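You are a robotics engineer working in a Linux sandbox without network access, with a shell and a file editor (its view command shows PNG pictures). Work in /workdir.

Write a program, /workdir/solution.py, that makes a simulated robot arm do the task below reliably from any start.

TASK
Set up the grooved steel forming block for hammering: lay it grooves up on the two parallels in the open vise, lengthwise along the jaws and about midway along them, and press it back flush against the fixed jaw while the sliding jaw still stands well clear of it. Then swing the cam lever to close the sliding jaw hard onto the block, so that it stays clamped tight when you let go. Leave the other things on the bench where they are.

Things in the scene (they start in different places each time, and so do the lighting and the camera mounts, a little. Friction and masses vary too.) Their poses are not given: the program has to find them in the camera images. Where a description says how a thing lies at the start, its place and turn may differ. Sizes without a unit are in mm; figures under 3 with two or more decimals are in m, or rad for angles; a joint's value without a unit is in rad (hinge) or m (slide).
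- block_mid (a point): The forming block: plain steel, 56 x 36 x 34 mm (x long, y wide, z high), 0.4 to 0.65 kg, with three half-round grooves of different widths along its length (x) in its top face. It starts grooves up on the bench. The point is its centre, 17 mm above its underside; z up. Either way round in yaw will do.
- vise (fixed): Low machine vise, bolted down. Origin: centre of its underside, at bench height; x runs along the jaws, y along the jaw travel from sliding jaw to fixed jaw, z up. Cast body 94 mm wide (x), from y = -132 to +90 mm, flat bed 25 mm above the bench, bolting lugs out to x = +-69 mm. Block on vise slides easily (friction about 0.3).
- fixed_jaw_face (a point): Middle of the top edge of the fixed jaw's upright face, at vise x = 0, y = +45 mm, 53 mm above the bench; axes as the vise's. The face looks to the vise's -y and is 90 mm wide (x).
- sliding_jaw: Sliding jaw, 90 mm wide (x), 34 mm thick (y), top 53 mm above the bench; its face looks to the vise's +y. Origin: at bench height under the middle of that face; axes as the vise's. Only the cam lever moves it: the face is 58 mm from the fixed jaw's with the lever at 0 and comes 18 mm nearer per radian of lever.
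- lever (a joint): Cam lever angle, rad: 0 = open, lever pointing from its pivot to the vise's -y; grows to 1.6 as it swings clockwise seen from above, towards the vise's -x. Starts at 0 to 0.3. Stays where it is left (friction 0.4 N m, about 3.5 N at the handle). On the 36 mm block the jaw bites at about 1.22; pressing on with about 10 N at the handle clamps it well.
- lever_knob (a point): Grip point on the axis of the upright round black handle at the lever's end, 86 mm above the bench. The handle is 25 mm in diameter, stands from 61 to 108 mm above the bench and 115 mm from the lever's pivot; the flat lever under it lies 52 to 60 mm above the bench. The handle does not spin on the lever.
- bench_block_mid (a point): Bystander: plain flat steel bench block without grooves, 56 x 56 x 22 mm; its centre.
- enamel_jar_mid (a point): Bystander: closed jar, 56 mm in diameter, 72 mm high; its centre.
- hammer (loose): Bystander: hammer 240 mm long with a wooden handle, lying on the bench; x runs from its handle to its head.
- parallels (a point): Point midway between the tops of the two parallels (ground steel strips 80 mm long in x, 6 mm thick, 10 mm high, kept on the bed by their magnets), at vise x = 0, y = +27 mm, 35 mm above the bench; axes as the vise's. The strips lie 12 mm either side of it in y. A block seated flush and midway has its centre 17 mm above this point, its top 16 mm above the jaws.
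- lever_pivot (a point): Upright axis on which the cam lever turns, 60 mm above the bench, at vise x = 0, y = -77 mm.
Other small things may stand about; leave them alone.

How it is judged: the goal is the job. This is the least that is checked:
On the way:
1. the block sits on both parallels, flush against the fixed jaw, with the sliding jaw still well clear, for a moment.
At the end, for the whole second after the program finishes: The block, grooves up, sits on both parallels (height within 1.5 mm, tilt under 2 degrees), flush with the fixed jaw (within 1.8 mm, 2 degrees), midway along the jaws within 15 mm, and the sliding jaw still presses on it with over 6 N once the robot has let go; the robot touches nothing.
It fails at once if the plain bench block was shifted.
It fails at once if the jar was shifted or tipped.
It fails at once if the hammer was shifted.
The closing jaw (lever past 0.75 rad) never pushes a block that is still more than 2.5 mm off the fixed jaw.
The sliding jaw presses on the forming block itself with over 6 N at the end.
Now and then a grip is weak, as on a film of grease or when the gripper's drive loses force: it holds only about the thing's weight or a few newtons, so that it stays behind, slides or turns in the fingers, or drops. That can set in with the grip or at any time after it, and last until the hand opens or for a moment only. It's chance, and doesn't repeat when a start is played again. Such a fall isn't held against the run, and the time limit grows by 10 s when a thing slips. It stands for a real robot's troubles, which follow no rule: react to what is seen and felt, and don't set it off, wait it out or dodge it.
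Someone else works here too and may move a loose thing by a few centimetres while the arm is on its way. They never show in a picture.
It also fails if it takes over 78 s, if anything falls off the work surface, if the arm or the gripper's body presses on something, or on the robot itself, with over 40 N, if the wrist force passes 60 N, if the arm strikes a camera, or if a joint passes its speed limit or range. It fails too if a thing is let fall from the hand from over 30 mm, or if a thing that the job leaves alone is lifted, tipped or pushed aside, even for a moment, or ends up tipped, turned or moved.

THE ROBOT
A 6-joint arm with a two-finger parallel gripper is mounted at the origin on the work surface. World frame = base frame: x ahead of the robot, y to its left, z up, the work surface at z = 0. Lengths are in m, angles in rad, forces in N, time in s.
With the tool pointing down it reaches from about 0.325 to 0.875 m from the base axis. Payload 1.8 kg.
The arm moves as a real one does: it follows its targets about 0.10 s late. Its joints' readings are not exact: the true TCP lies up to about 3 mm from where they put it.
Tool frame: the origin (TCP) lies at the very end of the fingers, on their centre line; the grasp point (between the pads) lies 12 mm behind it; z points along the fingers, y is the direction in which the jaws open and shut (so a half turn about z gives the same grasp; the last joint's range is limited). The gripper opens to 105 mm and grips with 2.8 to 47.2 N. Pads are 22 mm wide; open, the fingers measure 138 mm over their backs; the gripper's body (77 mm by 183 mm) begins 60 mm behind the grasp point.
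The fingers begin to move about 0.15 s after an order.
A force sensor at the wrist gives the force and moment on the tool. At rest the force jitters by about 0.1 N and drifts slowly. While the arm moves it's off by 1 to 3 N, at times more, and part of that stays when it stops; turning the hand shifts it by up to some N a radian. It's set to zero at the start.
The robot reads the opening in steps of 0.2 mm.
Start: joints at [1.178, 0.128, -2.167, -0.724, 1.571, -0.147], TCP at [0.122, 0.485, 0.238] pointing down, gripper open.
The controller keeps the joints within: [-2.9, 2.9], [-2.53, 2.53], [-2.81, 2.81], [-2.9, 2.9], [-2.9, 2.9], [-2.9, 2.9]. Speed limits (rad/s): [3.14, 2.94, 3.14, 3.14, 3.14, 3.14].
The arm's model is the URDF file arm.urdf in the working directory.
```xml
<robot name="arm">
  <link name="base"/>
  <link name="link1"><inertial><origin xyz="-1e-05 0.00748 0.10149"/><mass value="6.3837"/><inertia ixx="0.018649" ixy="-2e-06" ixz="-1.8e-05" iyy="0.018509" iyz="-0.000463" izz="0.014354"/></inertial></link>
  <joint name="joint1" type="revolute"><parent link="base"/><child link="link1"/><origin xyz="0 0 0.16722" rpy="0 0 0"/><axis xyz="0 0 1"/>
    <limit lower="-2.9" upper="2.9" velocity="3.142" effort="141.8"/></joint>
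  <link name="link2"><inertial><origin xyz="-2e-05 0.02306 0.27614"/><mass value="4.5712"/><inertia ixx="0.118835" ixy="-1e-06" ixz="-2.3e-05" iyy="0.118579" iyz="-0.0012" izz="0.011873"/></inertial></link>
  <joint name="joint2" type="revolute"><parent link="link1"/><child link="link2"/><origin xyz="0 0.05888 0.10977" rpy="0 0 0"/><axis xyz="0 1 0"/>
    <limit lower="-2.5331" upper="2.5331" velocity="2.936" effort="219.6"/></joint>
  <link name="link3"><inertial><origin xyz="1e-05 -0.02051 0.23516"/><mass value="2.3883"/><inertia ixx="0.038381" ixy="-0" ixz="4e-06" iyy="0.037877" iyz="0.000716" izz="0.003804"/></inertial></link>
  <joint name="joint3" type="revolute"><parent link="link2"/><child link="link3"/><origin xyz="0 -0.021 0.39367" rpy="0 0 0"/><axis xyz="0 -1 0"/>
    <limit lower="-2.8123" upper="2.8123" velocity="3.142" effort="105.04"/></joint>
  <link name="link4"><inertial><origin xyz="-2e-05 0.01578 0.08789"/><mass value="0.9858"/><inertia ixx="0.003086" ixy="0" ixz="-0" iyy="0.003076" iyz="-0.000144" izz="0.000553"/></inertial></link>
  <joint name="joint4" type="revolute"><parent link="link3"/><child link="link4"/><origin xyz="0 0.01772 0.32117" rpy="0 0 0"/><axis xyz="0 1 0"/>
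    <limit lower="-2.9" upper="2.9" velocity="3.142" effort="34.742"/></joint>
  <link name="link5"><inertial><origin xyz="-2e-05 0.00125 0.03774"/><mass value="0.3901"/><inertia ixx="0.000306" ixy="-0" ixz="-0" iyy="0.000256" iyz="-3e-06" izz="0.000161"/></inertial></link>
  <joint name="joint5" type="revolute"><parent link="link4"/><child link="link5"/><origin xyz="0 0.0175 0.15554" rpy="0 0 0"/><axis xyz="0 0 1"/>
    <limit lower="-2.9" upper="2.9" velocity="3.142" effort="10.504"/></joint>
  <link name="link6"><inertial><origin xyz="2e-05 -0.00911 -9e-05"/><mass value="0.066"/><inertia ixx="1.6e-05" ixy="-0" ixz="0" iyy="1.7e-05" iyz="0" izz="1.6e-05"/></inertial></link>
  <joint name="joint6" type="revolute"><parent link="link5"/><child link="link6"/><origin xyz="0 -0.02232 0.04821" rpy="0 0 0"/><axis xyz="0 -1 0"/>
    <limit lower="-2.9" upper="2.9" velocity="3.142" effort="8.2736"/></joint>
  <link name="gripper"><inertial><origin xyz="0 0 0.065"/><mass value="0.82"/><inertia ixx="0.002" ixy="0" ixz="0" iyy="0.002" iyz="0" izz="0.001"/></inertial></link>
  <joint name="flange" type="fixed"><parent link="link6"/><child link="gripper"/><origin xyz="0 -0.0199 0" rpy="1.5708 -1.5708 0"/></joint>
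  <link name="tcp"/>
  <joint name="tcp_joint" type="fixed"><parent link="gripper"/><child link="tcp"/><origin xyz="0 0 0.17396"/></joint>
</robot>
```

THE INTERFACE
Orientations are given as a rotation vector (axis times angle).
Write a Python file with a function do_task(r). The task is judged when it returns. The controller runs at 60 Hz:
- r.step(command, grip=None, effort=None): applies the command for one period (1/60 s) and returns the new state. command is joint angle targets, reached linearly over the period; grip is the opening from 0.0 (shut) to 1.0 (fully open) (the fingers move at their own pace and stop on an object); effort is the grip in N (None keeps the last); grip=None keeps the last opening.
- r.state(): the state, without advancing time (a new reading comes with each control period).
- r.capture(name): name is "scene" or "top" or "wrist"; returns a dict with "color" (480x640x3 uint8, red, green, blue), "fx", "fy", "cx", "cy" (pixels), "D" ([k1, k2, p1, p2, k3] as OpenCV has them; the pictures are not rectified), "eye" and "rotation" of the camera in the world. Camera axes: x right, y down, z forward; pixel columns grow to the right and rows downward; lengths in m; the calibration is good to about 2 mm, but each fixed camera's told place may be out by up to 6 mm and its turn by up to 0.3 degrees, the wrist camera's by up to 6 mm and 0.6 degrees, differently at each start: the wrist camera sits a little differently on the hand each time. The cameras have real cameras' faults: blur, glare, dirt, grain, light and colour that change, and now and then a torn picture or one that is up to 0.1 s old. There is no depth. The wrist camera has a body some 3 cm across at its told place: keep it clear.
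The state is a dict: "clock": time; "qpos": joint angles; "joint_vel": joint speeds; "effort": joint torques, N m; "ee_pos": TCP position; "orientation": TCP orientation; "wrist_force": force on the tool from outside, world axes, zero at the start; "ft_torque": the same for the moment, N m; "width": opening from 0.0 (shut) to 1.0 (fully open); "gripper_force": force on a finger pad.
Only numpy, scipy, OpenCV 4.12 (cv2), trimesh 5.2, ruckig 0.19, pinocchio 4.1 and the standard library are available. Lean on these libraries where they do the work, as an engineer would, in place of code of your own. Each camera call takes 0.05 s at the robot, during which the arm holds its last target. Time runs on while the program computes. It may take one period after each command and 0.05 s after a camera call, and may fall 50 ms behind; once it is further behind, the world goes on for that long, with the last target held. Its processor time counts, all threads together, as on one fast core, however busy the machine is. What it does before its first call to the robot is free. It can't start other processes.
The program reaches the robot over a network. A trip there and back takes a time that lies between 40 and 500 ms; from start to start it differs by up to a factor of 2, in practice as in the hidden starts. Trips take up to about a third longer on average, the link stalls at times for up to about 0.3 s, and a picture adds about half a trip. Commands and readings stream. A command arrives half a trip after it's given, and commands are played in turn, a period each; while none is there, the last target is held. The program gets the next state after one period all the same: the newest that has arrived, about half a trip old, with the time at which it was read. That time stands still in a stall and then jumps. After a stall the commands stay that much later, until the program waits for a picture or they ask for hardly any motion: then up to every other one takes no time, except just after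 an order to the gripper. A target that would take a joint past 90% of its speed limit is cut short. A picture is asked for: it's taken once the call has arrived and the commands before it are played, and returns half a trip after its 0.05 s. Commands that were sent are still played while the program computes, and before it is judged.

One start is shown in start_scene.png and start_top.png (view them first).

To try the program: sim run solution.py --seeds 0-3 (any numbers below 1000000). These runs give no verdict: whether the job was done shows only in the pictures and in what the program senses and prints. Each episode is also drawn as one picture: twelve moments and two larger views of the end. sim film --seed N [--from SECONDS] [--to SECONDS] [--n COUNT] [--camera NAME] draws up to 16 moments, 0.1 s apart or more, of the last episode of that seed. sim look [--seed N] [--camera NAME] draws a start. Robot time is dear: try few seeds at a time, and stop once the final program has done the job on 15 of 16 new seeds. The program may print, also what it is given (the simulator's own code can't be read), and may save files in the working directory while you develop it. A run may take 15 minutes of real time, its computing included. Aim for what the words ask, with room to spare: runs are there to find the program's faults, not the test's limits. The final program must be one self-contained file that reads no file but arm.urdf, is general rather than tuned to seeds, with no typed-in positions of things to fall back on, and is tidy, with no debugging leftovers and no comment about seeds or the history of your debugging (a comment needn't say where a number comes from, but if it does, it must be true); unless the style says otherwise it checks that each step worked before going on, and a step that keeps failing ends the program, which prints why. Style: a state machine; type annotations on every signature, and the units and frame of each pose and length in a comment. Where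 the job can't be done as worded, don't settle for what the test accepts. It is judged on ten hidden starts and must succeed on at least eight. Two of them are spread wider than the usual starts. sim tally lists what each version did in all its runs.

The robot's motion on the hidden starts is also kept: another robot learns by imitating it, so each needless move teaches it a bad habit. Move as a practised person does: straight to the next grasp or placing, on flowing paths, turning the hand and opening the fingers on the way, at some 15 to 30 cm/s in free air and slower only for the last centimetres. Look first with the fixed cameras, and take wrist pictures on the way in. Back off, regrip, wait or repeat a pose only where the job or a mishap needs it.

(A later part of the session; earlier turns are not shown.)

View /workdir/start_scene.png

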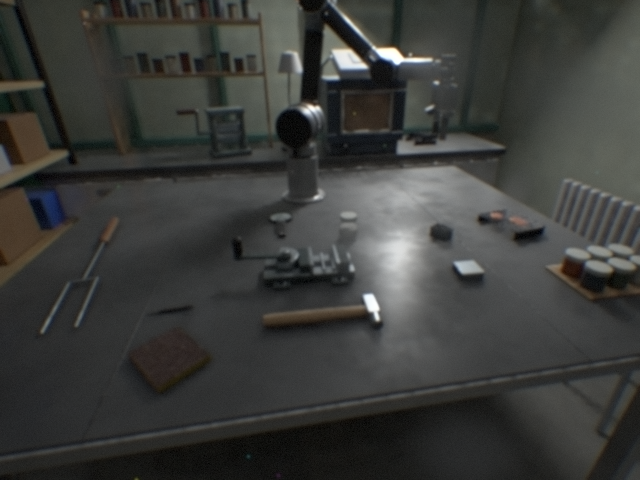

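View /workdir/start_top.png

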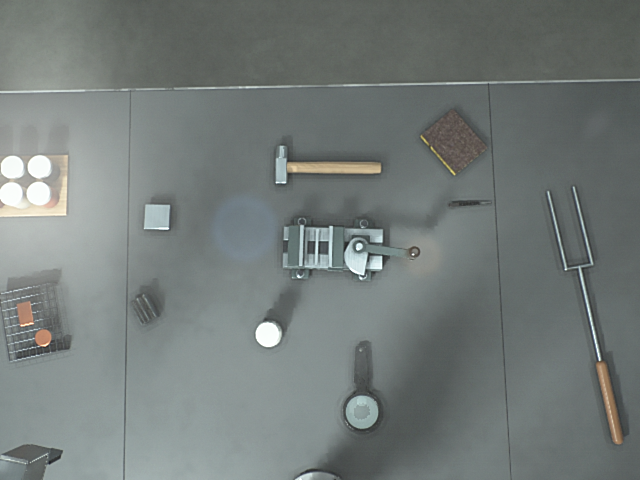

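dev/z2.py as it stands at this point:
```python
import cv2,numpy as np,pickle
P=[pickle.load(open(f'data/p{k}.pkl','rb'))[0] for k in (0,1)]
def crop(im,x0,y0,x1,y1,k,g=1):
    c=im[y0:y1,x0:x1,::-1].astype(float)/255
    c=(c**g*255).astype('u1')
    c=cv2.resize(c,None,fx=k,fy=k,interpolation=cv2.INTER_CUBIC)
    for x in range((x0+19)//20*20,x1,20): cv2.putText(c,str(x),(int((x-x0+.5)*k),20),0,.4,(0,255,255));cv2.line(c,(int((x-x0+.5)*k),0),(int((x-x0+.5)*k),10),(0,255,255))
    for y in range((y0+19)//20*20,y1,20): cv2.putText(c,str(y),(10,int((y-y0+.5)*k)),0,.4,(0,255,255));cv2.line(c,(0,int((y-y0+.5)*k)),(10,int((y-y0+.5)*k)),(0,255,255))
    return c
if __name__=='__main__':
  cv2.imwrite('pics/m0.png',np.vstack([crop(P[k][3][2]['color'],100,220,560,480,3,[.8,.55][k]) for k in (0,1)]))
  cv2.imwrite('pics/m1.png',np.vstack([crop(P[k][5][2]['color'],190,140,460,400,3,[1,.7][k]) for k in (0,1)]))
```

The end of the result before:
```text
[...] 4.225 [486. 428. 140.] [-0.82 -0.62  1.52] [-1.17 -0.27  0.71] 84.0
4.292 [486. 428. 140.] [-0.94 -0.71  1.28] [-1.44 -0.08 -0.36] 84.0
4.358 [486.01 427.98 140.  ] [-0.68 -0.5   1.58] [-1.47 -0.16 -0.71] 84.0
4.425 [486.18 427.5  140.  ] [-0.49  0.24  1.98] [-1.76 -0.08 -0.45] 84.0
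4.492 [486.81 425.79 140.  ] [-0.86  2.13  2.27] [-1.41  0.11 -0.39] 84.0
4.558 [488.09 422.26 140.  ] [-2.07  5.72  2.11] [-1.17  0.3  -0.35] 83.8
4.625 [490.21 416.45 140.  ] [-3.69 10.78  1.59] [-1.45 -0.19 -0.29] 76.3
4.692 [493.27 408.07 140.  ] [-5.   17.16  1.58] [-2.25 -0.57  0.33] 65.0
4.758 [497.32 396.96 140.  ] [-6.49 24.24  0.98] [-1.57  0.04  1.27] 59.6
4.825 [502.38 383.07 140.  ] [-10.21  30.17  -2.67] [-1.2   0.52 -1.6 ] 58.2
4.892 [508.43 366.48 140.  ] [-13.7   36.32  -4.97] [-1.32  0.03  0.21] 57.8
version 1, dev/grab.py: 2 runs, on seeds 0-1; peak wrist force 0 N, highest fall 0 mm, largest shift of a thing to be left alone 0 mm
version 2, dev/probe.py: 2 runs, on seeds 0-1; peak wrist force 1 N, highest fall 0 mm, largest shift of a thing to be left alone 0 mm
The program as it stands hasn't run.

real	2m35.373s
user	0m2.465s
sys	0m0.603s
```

```bash
cd /workdir; cat > dev/vis.py <<'E'
from __future__ import annotations
from dataclasses import dataclass
from typing import Any, Callable
import cv2
import numpy as np
from scipy.spatial.transform import Rotation
cv2.setNumThreads(1)
Array = np.ndarray
MM = 1e-3
#BEGIN
# ---------------------------------------------------------------------------------------------
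# Poses and edge models
# ---------------------------------------------------------------------------------------------

def transform(position: Array, rotvec: Array) -> Array:
    """4x4 pose from a position (m) and a rotation vector (rad), both in the parent frame."""
    pose = np.eye(4)
    pose[:3, :3] = cv2.Rodrigues(np.array(rotvec, float))[0]
    pose[:3, 3] = position
    return pose


def planar(x: float, y: float, yaw: float, z: float = 0.0) -> Array:
    """4x4 pose at x, y, z (m, parent frame), turned by yaw (rad) about the parent's z."""
    c, s = np.cos(yaw), np.sin(yaw)
    return np.array([[c, -s, 0, x], [s, c, 0, y], [0, 0, 1, z], [0, 0, 0, 1.0]])


def apply(pose: Array, points: Array) -> Array:
    """Points (..., 3; m) taken from a pose's own frame into its parent frame."""
    return np.asarray(points) @ pose[:3, :3].T + pose[:3, 3]


def yaw_of(pose: Array) -> float:
    """Heading (rad) of a pose's x axis in its parent frame."""
    return float(np.arctan2(pose[1, 0], pose[0, 0]))


def wrap(angle: float, period: float = 2 * np.pi) -> float:
    """The angle (rad) brought within half a period of zero."""
    return (angle + period / 2) % period - period / 2


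def edges(lines: list[tuple[float, ...]], piece: float = 12.0) -> Array:
    """Lines (x0, y0, z0, x1, y1, z1; mm) cut into pieces of about `piece` mm: (n, 2, 3), m."""
    pieces = []
    for a, b in np.reshape(lines, (-1, 2, 3)):
        cuts = np.linspace(a, b, max(1, round(np.linalg.norm(b - a) / piece)) + 1)
        pieces.append(np.stack([cuts[:-1], cuts[1:]], axis=1))
    return np.concatenate(pieces) * MM


def along_x(half: float, ys: tuple[float, ...], z: float) -> list[tuple[float, ...]]:
    """Lines from x = -half to +half at each y, at height z (all mm, a thing's own frame)."""
    return [(-half, y, z, half, y, z) for y in ys]


def along_y(x: float, y0: float, y1: float, z: float) -> list[tuple[float, ...]]:
    """The two lines at +-x from y0 to y1, at height z (all mm, a thing's own frame)."""
    return [(side, y0, z, side, y1, z) for side in (-x, x)]


# Vise frame, m. The sliding jaw's edges are those with the lever at 0.
VISE_EDGES = edges(
    along_x(45, (45, 53), 53) + along_x(43, (77,), 53) + along_y(44.5, 45, 76, 53)
    + along_x(45, (89.5,), 25) + along_y(45, 80, 89, 25) + along_y(15, 80, 89, 25)
    + along_x(40, (12, 18), 35) + along_y(45.5, -4, 28, 25) + along_y(15, -4, 30, 25)
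    + along_y(68, 32, 68, 12) + along_y(68, -103, -67, 12) + along_y(45, -132, -106, 25)
    + [(20, -132, 25, 45, -132, 25), (-45, -132, 25, -20, -132, 25)])
JAW_EDGES = edges(along_x(45, (-13, -21), 53) + along_x(43, (-46,), 53) + along_y(44.5, -45, -13, 53))
# Lever frame (origin on the bench under the pivot, the lever along -y), m.
_RIM = [(12.5 * np.cos(a), 12.5 * np.sin(a) - 115, 102) for a in np.linspace(0, 2 * np.pi, 11)]
LEVER_EDGES = edges(along_y(8.5, -95, -18, 60) + [a + b for a, b in zip(_RIM, _RIM[1:])])
# Block frame (origin at its centre), m: the lands between the grooves and the top's ends.
BLOCK_TOP_EDGES = edges(along_x(28, (18, 16.2, 2.2, 0.4, -8.5, -9.9, -16, -18), 17), 14)
BLOCK_END_EDGES = edges(along_y(27.7, -18, 18, 16), 6)
# Tool frame, m: the outline of the +y finger with its pad's face at y = 0.
FINGER_EDGES = edges([(10.2, 0.5, 0, 10.2, 8.5, 0), (10.7, 9.5, 0, 10.7, 14.5, 0),
                      (10.2, 0, -1, 10.2, 0, -12), (-9.6, 0, -3, -9.6, 0, -44),
                      (-9.8, 0.5, -45, -9.8, 8.5, -45), (11, 14.9, -2, 11, 16.6, -50)], 6)


def vise_edges(vise: Array, lever: float) -> Array:
    """Edges (world, m) of the vise at a pose (world) with its lever at an angle (rad)."""
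    jaw = JAW_EDGES + [0, JAW_PER_RAD * lever, 0]
    bar = apply(planar(0, PIVOT_Y, -lever), LEVER_EDGES)
    return apply(vise, np.concatenate([VISE_EDGES, jaw, bar]))


# ---------------------------------------------------------------------------------------------
# Vision
# ---------------------------------------------------------------------------------------------

class View:
    """A rectified picture, its gradients and its camera's pose (world, m)."""

    def __init__(self, shot: dict[str, Any], correction: Array | None = None) -> None:
        self.matrix = np.array([[shot["fx"], 0, shot["cx"]], [0, shot["fy"], shot["cy"]], [0, 0, 1]])
        self.pose = transform(shot["eye"], shot["rotation"])
        if correction is not None:
            self.pose = self.pose @ correction
        color = shot["color"]
        if np.any(shot["D"]):
            color = cv2.undistort(color, self.matrix, np.array(shot["D"]))
        # On a log scale an edge's strength hardly depends on the light.
        self.image = cv2.GaussianBlur(cv2.log(color.astype(np.float32) + 20), (0, 0), 0.7)
        self.du = cv2.Sobel(self.image, -1, 1, 0, scale=1 / 8)
        self.dv = cv2.Sobel(self.image, -1, 0, 1, scale=1 / 8)
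        grain = 1.5 * float(np.median(np.abs(self.du[::5, ::5]) + np.abs(self.dv[::5, ::5])))
        self.floor = max(0.012, grain)          # gradient at which an edge counts half
        self.hidden = np.zeros(color.shape[:2], np.float32)

    def project(self, points: Array) -> Array:
        """Pixels (..., 2) of world points (..., 3; m)."""
        rays = (points - self.pose[:3, 3]) @ (self.pose[:3, :3] @ self.matrix.T)
        return rays[..., :2] / rays[..., 2:]

    def hide(self, corners: Array) -> None:
        """Ignores what lies within the convex outline of world points (n, 3; m)."""
        hull = cv2.convexHull(np.rint(self.project(corners)).astype(np.int32))
        cv2.fillConvexPoly(self.hidden, hull, 1.0)

    def strength(self, pieces: Array) -> tuple[Array, Array]:
        """For line pieces (m, n, 2, 2; pixels): the gradient across each, and whether it shows."""
        pieces = pieces.astype(np.float32)
        start, span = pieces[:, :, 0], pieces[:, :, 1] - pieces[:, :, 0]
        spots = [start + share * span for share in (0.1, 0.3, 0.5, 0.7, 0.9)]
        du, dv = (sum(cv2.remap(image, spot, None, cv2.INTER_LINEAR) for spot in spots)
                  for image in (self.du, self.dv))
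        across = (du * span[..., 1:] - dv * span[..., :1])
        size = np.sqrt(np.mean(across ** 2, axis=-1) / (np.sum(span ** 2, axis=-1) + 1e-6)) / len(spots)
        shown = cv2.remap(self.hidden, spots[2], None, cv2.INTER_NEAREST, borderValue=1) < 0.5
        return size * shown, shown

    def support(self, pieces: Array) -> Array:
        """How well (0 to 1) the picture bears out each set of world edges (m, n, 2, 3; m)."""
        size, shown = self.strength(self.project(pieces))
        return np.sum(size / (size + 2 * self.floor), axis=1) / np.maximum(shown.sum(axis=1), 0.4 * size.shape[1])

    def scan(self, model: Callable[[Array], Array], start: Array, spans: list[Array]) -> Array:
        """The best parameters of an edge model on the grid start + spans (the model's units)."""
        grid = np.stack(np.meshgrid(*spans), axis=-1).reshape(-1, len(spans))
        base = model(start)
        slopes = np.stack([(model(start + step) - base) / 1e-4 for step in 1e-4 * np.eye(len(start))])
        return start + grid[np.argmax(self.support(base + np.tensordot(grid, slopes, 1)))]

    def refine(self, model: Callable[[Array], Array], start: Array, spread: Array,
               reaches: tuple[float, ...] = (3, 2, 1.5)) -> tuple[Array, float]:
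        """Fits a model's edges (world, m) to the nearest picture edges within `reaches` pixels.

        `spread` says how far each parameter may be from `start`. Returns the parameters and
        the share of the visible edges that were found in the picture."""
        params, found = np.array(start, float), 0.0
        for reach in reaches:
            pieces = self.project(model(params))
            span = pieces[:, 1] - pieces[:, 0]
            normal = span[:, ::-1] * [1, -1] / (np.linalg.norm(span, axis=1, keepdims=True) + 1e-9)
            shifts = np.linspace(-reach - 0.25, reach + 0.25, int(8 * reach) + 3)
            size, shown = self.strength(pieces + shifts[:, None, None, None] * normal[:, None])
            peaks = size[1:-1] * (size[1:-1] >= np.maximum(size[:-2], size[2:]))
            best = np.argmax(peaks * np.exp(-0.5 * (shifts[1:-1, None] / reach) ** 2), axis=0)
            peak, offset = peaks[best, np.arange(len(best))], shifts[1:-1][best]
            trust = peak ** 2 / (peak ** 2 + self.floor ** 2)
            slopes = np.stack([np.sum((self.project(model(params + step)) - pieces).mean(axis=1) * normal, axis=1)
                               for step in np.diag(0.01 * spread)], axis=1) / 0.01
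            drift, move = (params - start) / spread, np.zeros(len(params))
            for _ in range(6):
                weight = trust / (0.5 + (offset - slopes @ move) ** 2)
                move = np.linalg.solve(slopes.T @ (weight[:, None] * slopes) + np.eye(len(params)),
                                       slopes.T @ (weight * offset) - drift)
            params += move * spread
            hits = (peak > self.floor) & (np.abs(offset - slopes @ move) < 1)
            found = hits.sum() / max(shown[len(shifts) // 2].sum(), 0.3 * len(hits))
        return params, float(found)


class Map:
    """A view redrawn as seen from straight above, with the direction of its lines at each cell."""

    def __init__(self, view: View, low: Array, high: Array, z: float, cell: float) -> None:
        """Covers low to high (world x, y; m) in the plane at height z (m), in cells of `cell` m."""
        self.low, self.cell = np.array(low), cell
        x, y = np.meshgrid(np.arange(low[0], high[0], cell), np.arange(low[1], high[1], cell))
        self.xy = np.stack([x, y], axis=-1)
        pixels = view.project(np.stack([x, y, np.full_like(x, z)], axis=-1)).astype(np.float32)
        self.image = cv2.remap(view.image, pixels, None, cv2.INTER_LINEAR, borderMode=cv2.BORDER_REPLICATE)
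        shown = cv2.remap(view.hidden, pixels, None, cv2.INTER_NEAREST, borderValue=1) < 0.5
        dx, dy = (cv2.Sobel(self.image, -1, *order, scale=1 / 8) for order in ((1, 0), (0, 1)))
        # Channels: cosine and sine of twice the lines' direction, and their strength (0 to 1).
        field = np.stack([np.mean(part, axis=-1) for part in (dy * dy - dx * dx, -2 * dx * dy, dx * dx + dy * dy)], -1)
        self.field = field / (field[..., 2:] + (2 * view.floor) ** 2) * shown[..., None]

    def search(self, lines: Array, quiet: Array, yaws: Array, count: int) -> list[tuple[float, Array]]:
        """The best places, as (score, [x, y, yaw]; world, m and rad), for a pattern with `lines`
        (n, 2, 3) and without any at the points `quiet` (k, 3), both in its own frame, m."""
        spots = np.linspace(lines[:, 0], lines[:, 1], 7)[1::2]
        span = lines[:, 1] - lines[:, 0]
        heading = np.tile(np.arctan2(span[:, 1], span[:, 0]), len(spots))
        spots = np.concatenate([*spots, quiet])
        half = int(np.linalg.norm(spots[:, :2], axis=1).max() / self.cell) + 3
        field = cv2.copyMakeBorder(self.field, *[half] * 4, cv2.BORDER_CONSTANT)
        scores = []
        for yaw in yaws:
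            cells = np.rint(apply(planar(0, 0, yaw), spots)[:, :2] / self.cell).astype(int) + half
            votes = np.zeros((len(spots), 3), np.float32)
            votes[:len(heading), :2] = np.c_[np.cos(2 * (heading + yaw)), np.sin(2 * (heading + yaw))] / len(heading)
            votes[len(heading):, 2] = -0.7 / max(1, len(quiet))
            pattern = np.zeros((2 * half + 1, 2 * half + 1, 3), np.float32)
            np.add.at(pattern, (cells[:, 1], cells[:, 0]), votes)
            scores.append(cv2.matchTemplate(field, cv2.GaussianBlur(pattern, (3, 3), 0.7), cv2.TM_CCORR))
        best, turn, places = np.max(scores, axis=0), np.argmax(scores, axis=0), []
        for _ in range(count):
            cell = np.unravel_index(np.argmax(best), best.shape)
            places.append((float(best[cell]), np.r_[self.xy[cell], yaws[turn[cell]]]))
            best[np.linalg.norm(self.xy - self.xy[cell], axis=-1) < 0.03] = -1
        return places
#END
JAW_PER_RAD=.018; PIVOT_Y=-.077
E
cat > dev/ttop.py <<'E'
import sys,pickle,time,glob;sys.path.insert(0,'dev')
from vis import *
np.set_printoptions(precision=3,suppress=True,linewidth=160)
nom=pickle.load(open('data/g000.pkl','rb'))['top']
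def draw(im,view,E,k,o,col=(0,0,255)):
    for a,b in (view.project(E)-o+.5)*k-.5: cv2.line(im,tuple(np.rint(a*16).astype(int)),tuple(np.rint(b*16).astype(int)),col,1,cv2.LINE_AA,4)
def cropdraw(col,view,E,c,h,k):
    o=np.rint(view.project(c)).astype(int)-h
    im=cv2.resize(cv2.getRectSubPix(col[...,::-1].copy(),(2*h+1,2*h+1),tuple((o+h).astype(float))),None,fx=k,fy=k,interpolation=cv2.INTER_CUBIC)
    draw(im,view,E,k,o);return im
def tile(ims,n):
    ims=ims+[ims[0]*0]*(-len(ims)%n);return np.vstack([np.hstack(ims[i:i+n]) for i in range(0,len(ims),n)])
BL=edges(along_x(26,tuple(np.linspace(-18,18,9)),17)+along_y(28,-18,18,17)*2,8)
Q=edges(along_x(40,(-30,30),17)+along_y(40,-30,30,17),5)[:,0]
if __name__=='__main__':
  A=[];B=[]
  for s in range(10,106):
    c=dict(nom);c['color']=cv2.imread(f'tops/{s}.png')[...,::-1].copy()
    t=time.process_time();v=View(c)
    m=Map(v,[.3,-.35],[.85,.4],.045,.004)
    pl=m.search(vise_edges(np.eye(4),.15),np.zeros((0,3)),np.radians(np.arange(-180,180,6)),2)
    t1=time.process_time()
    f=lambda p:vise_edges(planar(*p[:3]),p[3])
    p=v.scan(f,np.r_[pl[0][1],.15],[np.linspace(-.006,.006,7)]*2+[np.linspace(-.06,.06,5),np.linspace(-.15,.15,7)])
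    p,fo=v.refine(f,p,np.array([.005,.005,.05,.1]),(2,1.5,1))
    t2=time.process_time()
    m=Map(v,[.25,-.4],[.85,.6],.034,.002)
    bl=m.search(BL,Q,np.radians(np.arange(0,180,10)),3)
    t3=time.process_time()
    print(s,round(v.floor,3),'%.2f %.2f'%(pl[0][0],pl[1][0]),p,round(fo,2),'|',np.array([b[0] for b in bl]),bl[0][1],np.array([t1-t,t2-t1,t3-t2]))
    A.append(cropdraw(c['color'],v,f(p),apply(planar(*p[:3]),[0,-.05,0]),80,1))
    B.append(cropdraw(c['color'],v,apply(planar(*bl[0][1],.017),edges(along_x(28,(-18,18),17)+along_y(28,-18,18,17))),np.r_[bl[0][1][:2],.03],25,2))
  cv2.imwrite('pics/m0.png',tile(A,10));cv2.imwrite('pics/m1.png',tile(B,12))
E
python3 dev/ttop.py
```

View /workdir/pics/m0.png

View /workdir/pics/m1.png

```text
10 0.013 0.46 0.35 [ 0.585 -0.027 -0.238  0.109] 0.91 | [0.277 0.254 0.2  ] [ 0.786 -0.076  1.745] [0.385 0.21  0.532]
11 0.012 0.46 0.32 [ 0.473 -0.064 -0.259  0.324] 0.89 | [0.327 0.238 0.229] [0.378 0.352 1.92 ] [0.289 0.166 0.549]
12 0.015 0.56 0.36 [ 0.505  0.093 -0.198  0.209] 0.97 | [0.221 0.205 0.199] [ 0.774 -0.082  1.571] [0.288 0.169 0.555]
13 0.044 0.37 0.27 [ 0.517 -0.065 -0.137  0.104] 0.87 | [0.186 0.169 0.165] [ 0.81  -0.146  1.571] [0.294 0.158 0.559]
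14 0.015 0.44 0.36 [ 0.532 -0.162  0.152  0.173] 0.91 | [0.254 0.242 0.221] [0.74  0.312 1.047] [0.291 0.161 0.564]
15 0.012 0.51 0.36 [ 0.642 -0.118 -0.276  0.142] 0.85 | [0.318 0.287 0.213] [0.674 0.24  0.349] [0.297 0.175 0.558]
16 0.037 0.41 0.26 [ 0.616 -0.046 -0.078  0.317] 0.84 | [0.231 0.201 0.169] [ 0.804 -0.122  1.571] [0.289 0.174 0.549]
17 0.012 0.46 0.37 [ 0.619 -0.166 -0.114  0.069] 0.93 | [0.318 0.313 0.222] [ 0.786 -0.176  1.571] [0.294 0.164 0.569]
18 0.012 0.46 0.33 [ 0.624 -0.017 -0.265  0.079] 0.84 | [0.287 0.254 0.221] [0.472 0.224 0.349] [0.303 0.167 0.573]
19 0.012 0.46 0.35 [ 0.606  0.034 -0.255  0.038] 0.85 | [0.245 0.236 0.235] [ 0.646 -0.324  1.571] [0.291 0.17  0.557]
20 0.014 0.52 0.40 [ 0.499 -0.062 -0.004  0.128] 0.88 | [0.265 0.254 0.252] [0.434 0.334 1.571] [0.291 0.153 0.566]
21 0.012 0.50 0.35 [ 0.654 -0.085 -0.229  0.133] 0.93 | [0.344 0.324 0.231] [ 0.802 -0.108  1.571] [0.284 0.151 0.56 ]
22 0.012 0.51 0.38 [ 0.65  -0.08   0.065  0.113] 0.94 | [0.33  0.296 0.268] [0.658 0.268 2.618] [0.278 0.149 0.555]
23 0.012 0.45 0.35 [ 0.673  0.053 -0.249  0.045] 0.9 | [0.295 0.28  0.274] [ 0.672 -0.336  1.571] [0.281 0.164 0.552]
24 0.012 0.48 0.35 [ 0.56  -0.083 -0.044  0.211] 0.85 | [0.292 0.271 0.251] [ 0.73  -0.19   1.571] [0.295 0.172 0.552]
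25 0.033 0.36 0.32 [ 0.566 -0.178 -0.061  0.148] 0.84 | [0.198 0.162 0.139] [ 0.736 -0.064  1.396] [0.297 0.155 0.579]
26 0.012 0.50 0.38 [ 0.612 -0.142  0.073  0.142] 0.86 | [0.312 0.289 0.195] [ 0.826 -0.084  1.745] [0.292 0.192 0.532]
27 0.012 0.48 0.36 [ 0.496 -0.093 -0.134  0.23 ] 0.87 | [0.388 0.383 0.286] [ 0.828 -0.168  1.571] [0.297 0.163 0.566]
28 0.012 0.49 0.36 [ 0.502 -0.012 -0.274  0.089] 0.88 | [0.296 0.282 0.252] [ 0.64  -0.352  1.571] [0.298 0.165 0.556]
29 0.012 0.47 0.38 [ 0.497 -0.117 -0.129  0.292] 0.91 | [0.353 0.285 0.264] [ 0.664 -0.362  1.571] [0.287 0.159 0.56 ]
30 0.013 0.50 0.39 [ 0.555 -0.099  0.059  0.051] 0.95 | [0.27  0.257 0.219] [ 0.826 -0.09   1.745] [0.295 0.172 0.571]
31 0.043 0.32 0.24 [ 0.635 -0.001 -0.058  0.293] 0.81 | [0.184 0.181 0.15 ] [ 0.78  -0.158  1.571] [0.301 0.169 0.561]
32 0.012 0.51 0.37 [ 0.61  -0.138 -0.093  0.198] 0.93 | [0.33  0.255 0.235] [ 0.826 -0.142  1.745] [0.295 0.176 0.55 ]
33 0.012 0.50 0.36 [ 0.681  0.026 -0.177  0.138] 0.95 | [0.32  0.253 0.253] [0.482 0.19  1.92 ] [0.291 0.158 0.562]
34 0.012 0.49 0.36 [0.446 0.043 0.044 0.06 ] 0.9 | [0.312 0.311 0.284] [ 0.646 -0.334  1.571] [0.294 0.16  0.559]
35 0.013 0.54 0.40 [ 0.468 -0.007  0.234  0.207] 0.97 | [0.251 0.222 0.201] [ 0.658 -0.362  1.571] [0.286 0.149 0.569]
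36 0.012 0.51 0.34 [ 0.472 -0.041 -0.085  0.288] 0.92 | [0.259 0.245 0.244] [0.692 0.25  1.396] [0.293 0.174 0.542]
37 0.013 0.48 0.37 [ 0.655 -0.068  0.101  0.148] 0.93 | [0.252 0.243 0.226] [0.658 0.232 2.094] [0.285 0.152 0.561]
38 0.012 0.46 0.35 [ 0.551 -0.024  0.033  0.181] 0.89 | [0.309 0.248 0.244] [ 0.832 -0.112  1.92 ] [0.291 0.182 0.547]
39 0.012 0.47 0.33 [ 0.557 -0.005 -0.113  0.292] 0.87 | [0.401 0.296 0.262] [ 0.81  -0.112  1.571] [0.289 0.16  0.558]
40 0.012 0.49 0.37 [ 0.614 -0.089 -0.244  0.07 ] 0.88 | [0.289 0.277 0.275] [0.656 0.284 2.443] [0.292 0.181 0.548]
41 0.012 0.50 0.34 [0.54  0.086 0.149 0.08 ] 0.92 | [0.347 0.303 0.266] [ 0.828 -0.152  1.571] [0.298 0.164 0.565]
42 0.012 0.43 0.37 [0.529 0.01  0.057 0.236] 0.91 | [0.215 0.204 0.204] [0.804 0.554 0.   ] [0.297 0.165 0.565]
43 0.012 0.43 0.38 [ 0.594 -0.149  0.143  0.155] 0.88 | [0.309 0.232 0.224] [ 0.782 -0.138  1.571] [0.297 0.17  0.561]
44 0.012 0.47 0.37 [ 0.625 -0.085  0.254  0.075] 0.85 | [0.305 0.214 0.204] [ 0.784 -0.134  1.745] [0.296 0.161 0.559]
45 0.015 0.45 0.37 [ 0.496 -0.141  0.142  0.014] 0.94 | [0.273 0.27  0.258] [ 0.662 -0.354  1.571] [0.286 0.161 0.556]
46 0.012 0.47 0.37 [ 0.682 -0.063  0.055  0.11 ] 0.86 | [0.255 0.255 0.253] [0.55  0.26  0.873] [0.294 0.162 0.56 ]
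47 0.012 0.53 0.37 [ 0.658 -0.003 -0.206  0.201] 0.94 | [0.368 0.316 0.298] [0.744 0.224 1.92 ] [0.293 0.164 0.555]
48 0.012 0.45 0.36 [ 0.577 -0.095  0.049 -0.001] 0.86 | [0.319 0.277 0.218] [ 0.748 -0.16   1.396] [0.282 0.197 0.52 ]
49 0.012 0.46 0.38 [ 0.657 -0.102  0.063  0.271] 0.92 | [0.317 0.249 0.226] [0.706 0.194 1.571] [0.283 0.153 0.56 ]
50 0.012 0.48 0.38 [0.652 0.051 0.23  0.129] 0.88 | [0.296 0.294 0.265] [ 0.664 -0.336  1.571] [0.284 0.164 0.544]
51 0.012 0.50 0.37 [ 0.609 -0.105 -0.188  0.261] 0.88 | [0.356 0.262 0.24 ] [0.72  0.274 1.745] [0.282 0.166 0.543]
52 0.012 0.48 0.37 [ 0.528  0.095 -0.277  0.166] 0.89 | [0.347 0.295 0.293] [0.668 0.352 1.745] [0.283 0.162 0.541]
53 0.012 0.46 0.38 [ 0.543 -0.091  0.229  0.135] 0.92 | [0.334 0.251 0.251] [ 0.826 -0.078  1.745] [0.278 0.155 0.557]
54 0.012 0.52 0.35 [ 0.472 -0.054  0.032  0.24 ] 0.89 | [0.357 0.301 0.271] [0.7   0.278 1.571] [0.285 0.156 0.554]
55 0.013 0.44 0.36 [ 0.578 -0.005 -0.175  0.164] 0.88 | [0.222 0.215 0.21 ] [ 0.77  -0.106  1.571] [0.288 0.166 0.551]
56 0.012 0.44 0.35 [ 0.684 -0.02   0.127  0.13 ] 0.88 | [0.281 0.273 0.222] [0.552 0.216 1.396] [0.288 0.158 0.561]
57 0.012 0.49 0.37 [ 0.656 -0.167 -0.094  0.126] 0.92 | [0.313 0.262 0.262] [0.712 0.246 1.396] [0.286 0.155 0.55 ]
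58 0.012 0.53 0.37 [ 0.448 -0.038 -0.19   0.178] 0.92 | [0.273 0.257 0.23 ] [ 0.63  -0.362  1.571] [0.281 0.168 0.535]
59 0.012 0.45 0.32 [ 0.699  0.081 -0.111  0.052] 0.93 | [0.307 0.276 0.273] [0.7   0.352 1.571] [0.269 0.15  0.54 ]
60 0.012 0.49 0.38 [ 0.486 -0.167  0.222  0.123] 0.85 | [0.271 0.265 0.259] [ 0.738 -0.118  1.222] [0.27  0.153 0.551]
61 0.012 0.48 0.36 [0.481 0.046 0.086 0.292] 0.88 | [0.308 0.273 0.268] [0.662 0.326 1.571] [0.28  0.176 0.544]
62 0.012 0.48 0.34 [ 0.519  0.045 -0.12   0.297] 0.91 | [0.381 0.332 0.287] [ 0.826 -0.136  1.745] [0.29  0.156 0.563]
63 0.012 0.52 0.35 [ 0.624  0.056 -0.009  0.128] 0.98 | [0.29  0.274 0.264] [ 0.666 -0.322  1.571] [0.289 0.166 0.55 ]
64 0.012 0.47 0.36 [ 0.69  -0.105 -0.091  0.181] 0.94 | [0.268 0.251 0.23 ] [0.634 0.246 0.   ] [0.283 0.165 0.544]
65 0.066 0.35 0.27 [ 0.496  0.048 -0.188  0.181] 0.88 | [0.288 0.151 0.146] [0.534 0.342 2.618] [0.285 0.15  0.561]
66 0.013 0.49 0.37 [ 0.548 -0.049  0.041  0.086] 0.93 | [0.312 0.286 0.272] [ 0.824 -0.144  1.745] [0.281 0.153 0.561]
67 0.012 0.46 0.37 [ 0.58  -0.118 -0.143  0.215] 0.92 | [0.28  0.269 0.26 ] [0.65  0.364 2.618] [0.283 0.159 0.553]
68 0.012 0.47 0.33 [0.655 0.055 0.077 0.077] 0.93 | [0.34  0.283 0.225] [ 0.82  -0.178  1.571] [0.283 0.16  0.543]
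69 0.062 0.31 0.25 [0.609 0.041 0.105 0.062] 0.78 | [0.128 0.128 0.115] [ 0.784 -0.112  1.222] [0.279 0.156 0.552]
70 0.012 0.47 0.37 [ 0.636 -0.055  0.216  0.062] 0.88 | [0.334 0.226 0.223] [ 0.808 -0.154  1.222] [0.28  0.158 0.543]
71 0.012 0.51 0.37 [ 0.579 -0.068  0.056  0.123] 0.91 | [0.329 0.32  0.264] [ 0.762 -0.104  1.222] [0.274 0.173 0.529]
72 0.012 0.43 0.33 [ 0.551 -0.197 -0.241  0.296] 0.92 | [0.273 0.2   0.184] [ 0.71  -0.182  1.396] [0.277 0.182 0.529]
73 0.012 0.51 0.35 [ 0.648 -0.045  0.231  0.314] 0.86 | [0.296 0.264 0.229] [ 0.666 -0.36   1.571] [0.278 0.151 0.551]
74 0.037 0.37 0.29 [ 0.614 -0.08   0.056  0.074] 0.88 | [0.203 0.199 0.196] [0.756 0.088 1.745] [0.28  0.153 0.555]
75 0.012 0.50 0.35 [ 0.483 -0.029  0.103  0.294] 0.88 | [0.319 0.304 0.26 ] [0.704 0.268 1.745] [0.273 0.166 0.541]
76 0.045 0.37 0.27 [ 0.621 -0.057  0.095  0.244] 0.89 | [0.189 0.154 0.149] [ 0.802 -0.17   1.745] [0.278 0.168 0.55 ]
77 0.012 0.52 0.41 [ 0.478 -0.056 -0.127  0.124] 0.88 | [0.306 0.291 0.268] [ 0.808 -0.184  1.571] [0.277 0.151 0.556]
78 0.012 0.50 0.33 [0.557 0.087 0.161 0.172] 0.93 | [0.264 0.259 0.208] [0.714 0.29  1.222] [0.278 0.157 0.552]
79 0.012 0.51 0.36 [ 0.621 -0.007 -0.287  0.236] 0.94 | [0.293 0.286 0.236] [ 0.79  -0.12   1.745] [0.289 0.172 0.535]
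80 0.012 0.48 0.37 [ 0.536 -0.046  0.011  0.073] 0.9 | [0.277 0.258 0.22 ] [ 0.808 -0.104  1.92 ] [0.286 0.171 0.542]
81 0.012 0.49 0.36 [ 0.543 -0.141  0.069  0.15 ] 0.83 | [0.284 0.229 0.213] [ 0.79  -0.178  1.571] [0.282 0.159 0.548]
82 0.012 0.55 0.39 [ 0.654 -0.09   0.209  0.252] 0.93 | [0.239 0.236 0.209] [0.648 0.004 0.175] [0.283 0.151 0.56 ]
83 0.012 0.55 0.36 [ 0.654 -0.041 -0.104  0.247] 0.91 | [0.343 0.246 0.206] [ 0.812 -0.148  1.571] [0.29  0.153 0.566]
84 0.012 0.44 0.37 [ 0.58  -0.049  0.174  0.272] 0.87 | [0.29  0.261 0.25 ] [ 0.808 -0.11   1.745] [0.288 0.163 0.56 ]
85 0.021 0.47 0.33 [ 0.616  0.062 -0.019  0.276] 0.89 | [0.305 0.243 0.216] [ 0.75  -0.176  1.222] [0.279 0.154 0.559]
86 0.04 0.42 0.28 [ 0.494 -0.032 -0.086  0.239] 0.9 | [0.224 0.198 0.177] [0.512 0.374 1.571] [0.287 0.162 0.555]
87 0.069 0.26 0.20 [ 0.509 -0.117 -0.029  0.032] 0.81 | [0.176 0.146 0.122] [0.54  0.348 2.269] [0.29  0.158 0.569]
88 0.023 0.43 0.33 [ 0.499 -0.008  0.078  0.126] 0.85 | [0.232 0.195 0.192] [0.804 0.012 1.571] [0.293 0.16  0.562]
89 0.012 0.50 0.31 [ 0.574  0.012 -0.299  0.219] 0.93 | [0.258 0.226 0.224] [ 0.642 -0.364  1.571] [0.291 0.164 0.559]
90 0.012 0.52 0.34 [ 0.495  0.105 -0.045  0.121] 0.88 | [0.335 0.294 0.277] [ 0.724 -0.122  1.396] [0.288 0.162 0.552]
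91 0.012 0.51 0.37 [ 0.602 -0.031 -0.123  0.15 ] 0.91 | [0.29  0.219 0.215] [ 0.68  -0.362  1.571] [0.287 0.166 0.546]
92 0.012 0.54 0.35 [ 0.681  0.008 -0.096  0.249] 0.91 | [0.321 0.295 0.248] [ 0.786 -0.108  1.396] [0.283 0.164 0.555]
93 0.012 0.44 0.33 [ 0.653  0.039 -0.071  0.084] 0.86 | [0.251 0.231 0.219] [ 0.656 -0.326  1.571] [0.288 0.167 0.548]
94 0.012 0.51 0.31 [ 0.676  0.079 -0.295  0.196] 0.95 | [0.313 0.242 0.238] [0.824 0.002 1.396] [0.288 0.161 0.556]
95 0.012 0.51 0.39 [ 0.61   0.024 -0.122  0.121] 0.93 | [0.327 0.317 0.275] [ 0.656 -0.336  1.571] [0.281 0.151 0.561]
96 0.012 0.49 0.34 [ 0.697  0.015 -0.033  0.154] 0.87 | [0.289 0.248 0.245] [0.718 0.28  1.571] [0.301 0.171 0.577]
97 0.012 0.47 0.37 [0.54  0.054 0.244 0.035] 0.96 | [0.326 0.269 0.246] [0.824 0.01  1.396] [0.312 0.176 0.565]
98 0.012 0.50 0.34 [ 0.575  0.099 -0.161  0.08 ] 0.97 | [0.253 0.249 0.23 ] [ 0.748 -0.092  1.396] [0.304 0.171 0.571]
99 0.012 0.48 0.37 [ 0.585 -0.095  0.209  0.117] 0.86 | [0.328 0.311 0.273] [ 0.788 -0.088  1.222] [0.312 0.171 0.585]
100 0.03 0.40 0.30 [ 0.634 -0.114 -0.24   0.319] 0.91 | [0.261 0.179 0.167] [ 0.824 -0.148  1.571] [0.318 0.173 0.57 ]
101 0.012 0.51 0.38 [ 0.565 -0.062  0.012  0.157] 0.91 | [0.317 0.298 0.296] [ 0.674 -0.364  1.571] [0.305 0.17  0.568]
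102 0.012 0.50 0.33 [ 0.564 -0.01  -0.102  0.296] 0.86 | [0.286 0.253 0.227] [ 0.748 -0.162  1.396] [0.307 0.175 0.567]
103 0.012 0.49 0.34 [ 0.482 -0.043  0.185  0.085] 0.92 | [0.322 0.272 0.271] [0.746 0.284 1.571] [0.3   0.156 0.569]
104 0.012 0.53 0.36 [ 0.66   0.068 -0.227  0.18 ] 0.95 | [0.293 0.293 0.258] [0.734 0.3   1.571] [0.292 0.161 0.559]
105 0.012 0.49 0.35 [ 0.629 -0.03  -0.032  0.222] 0.94 | [0.312 0.259 0.256] [ 0.814 -0.156  1.745] [0.291 0.187 0.544]
```

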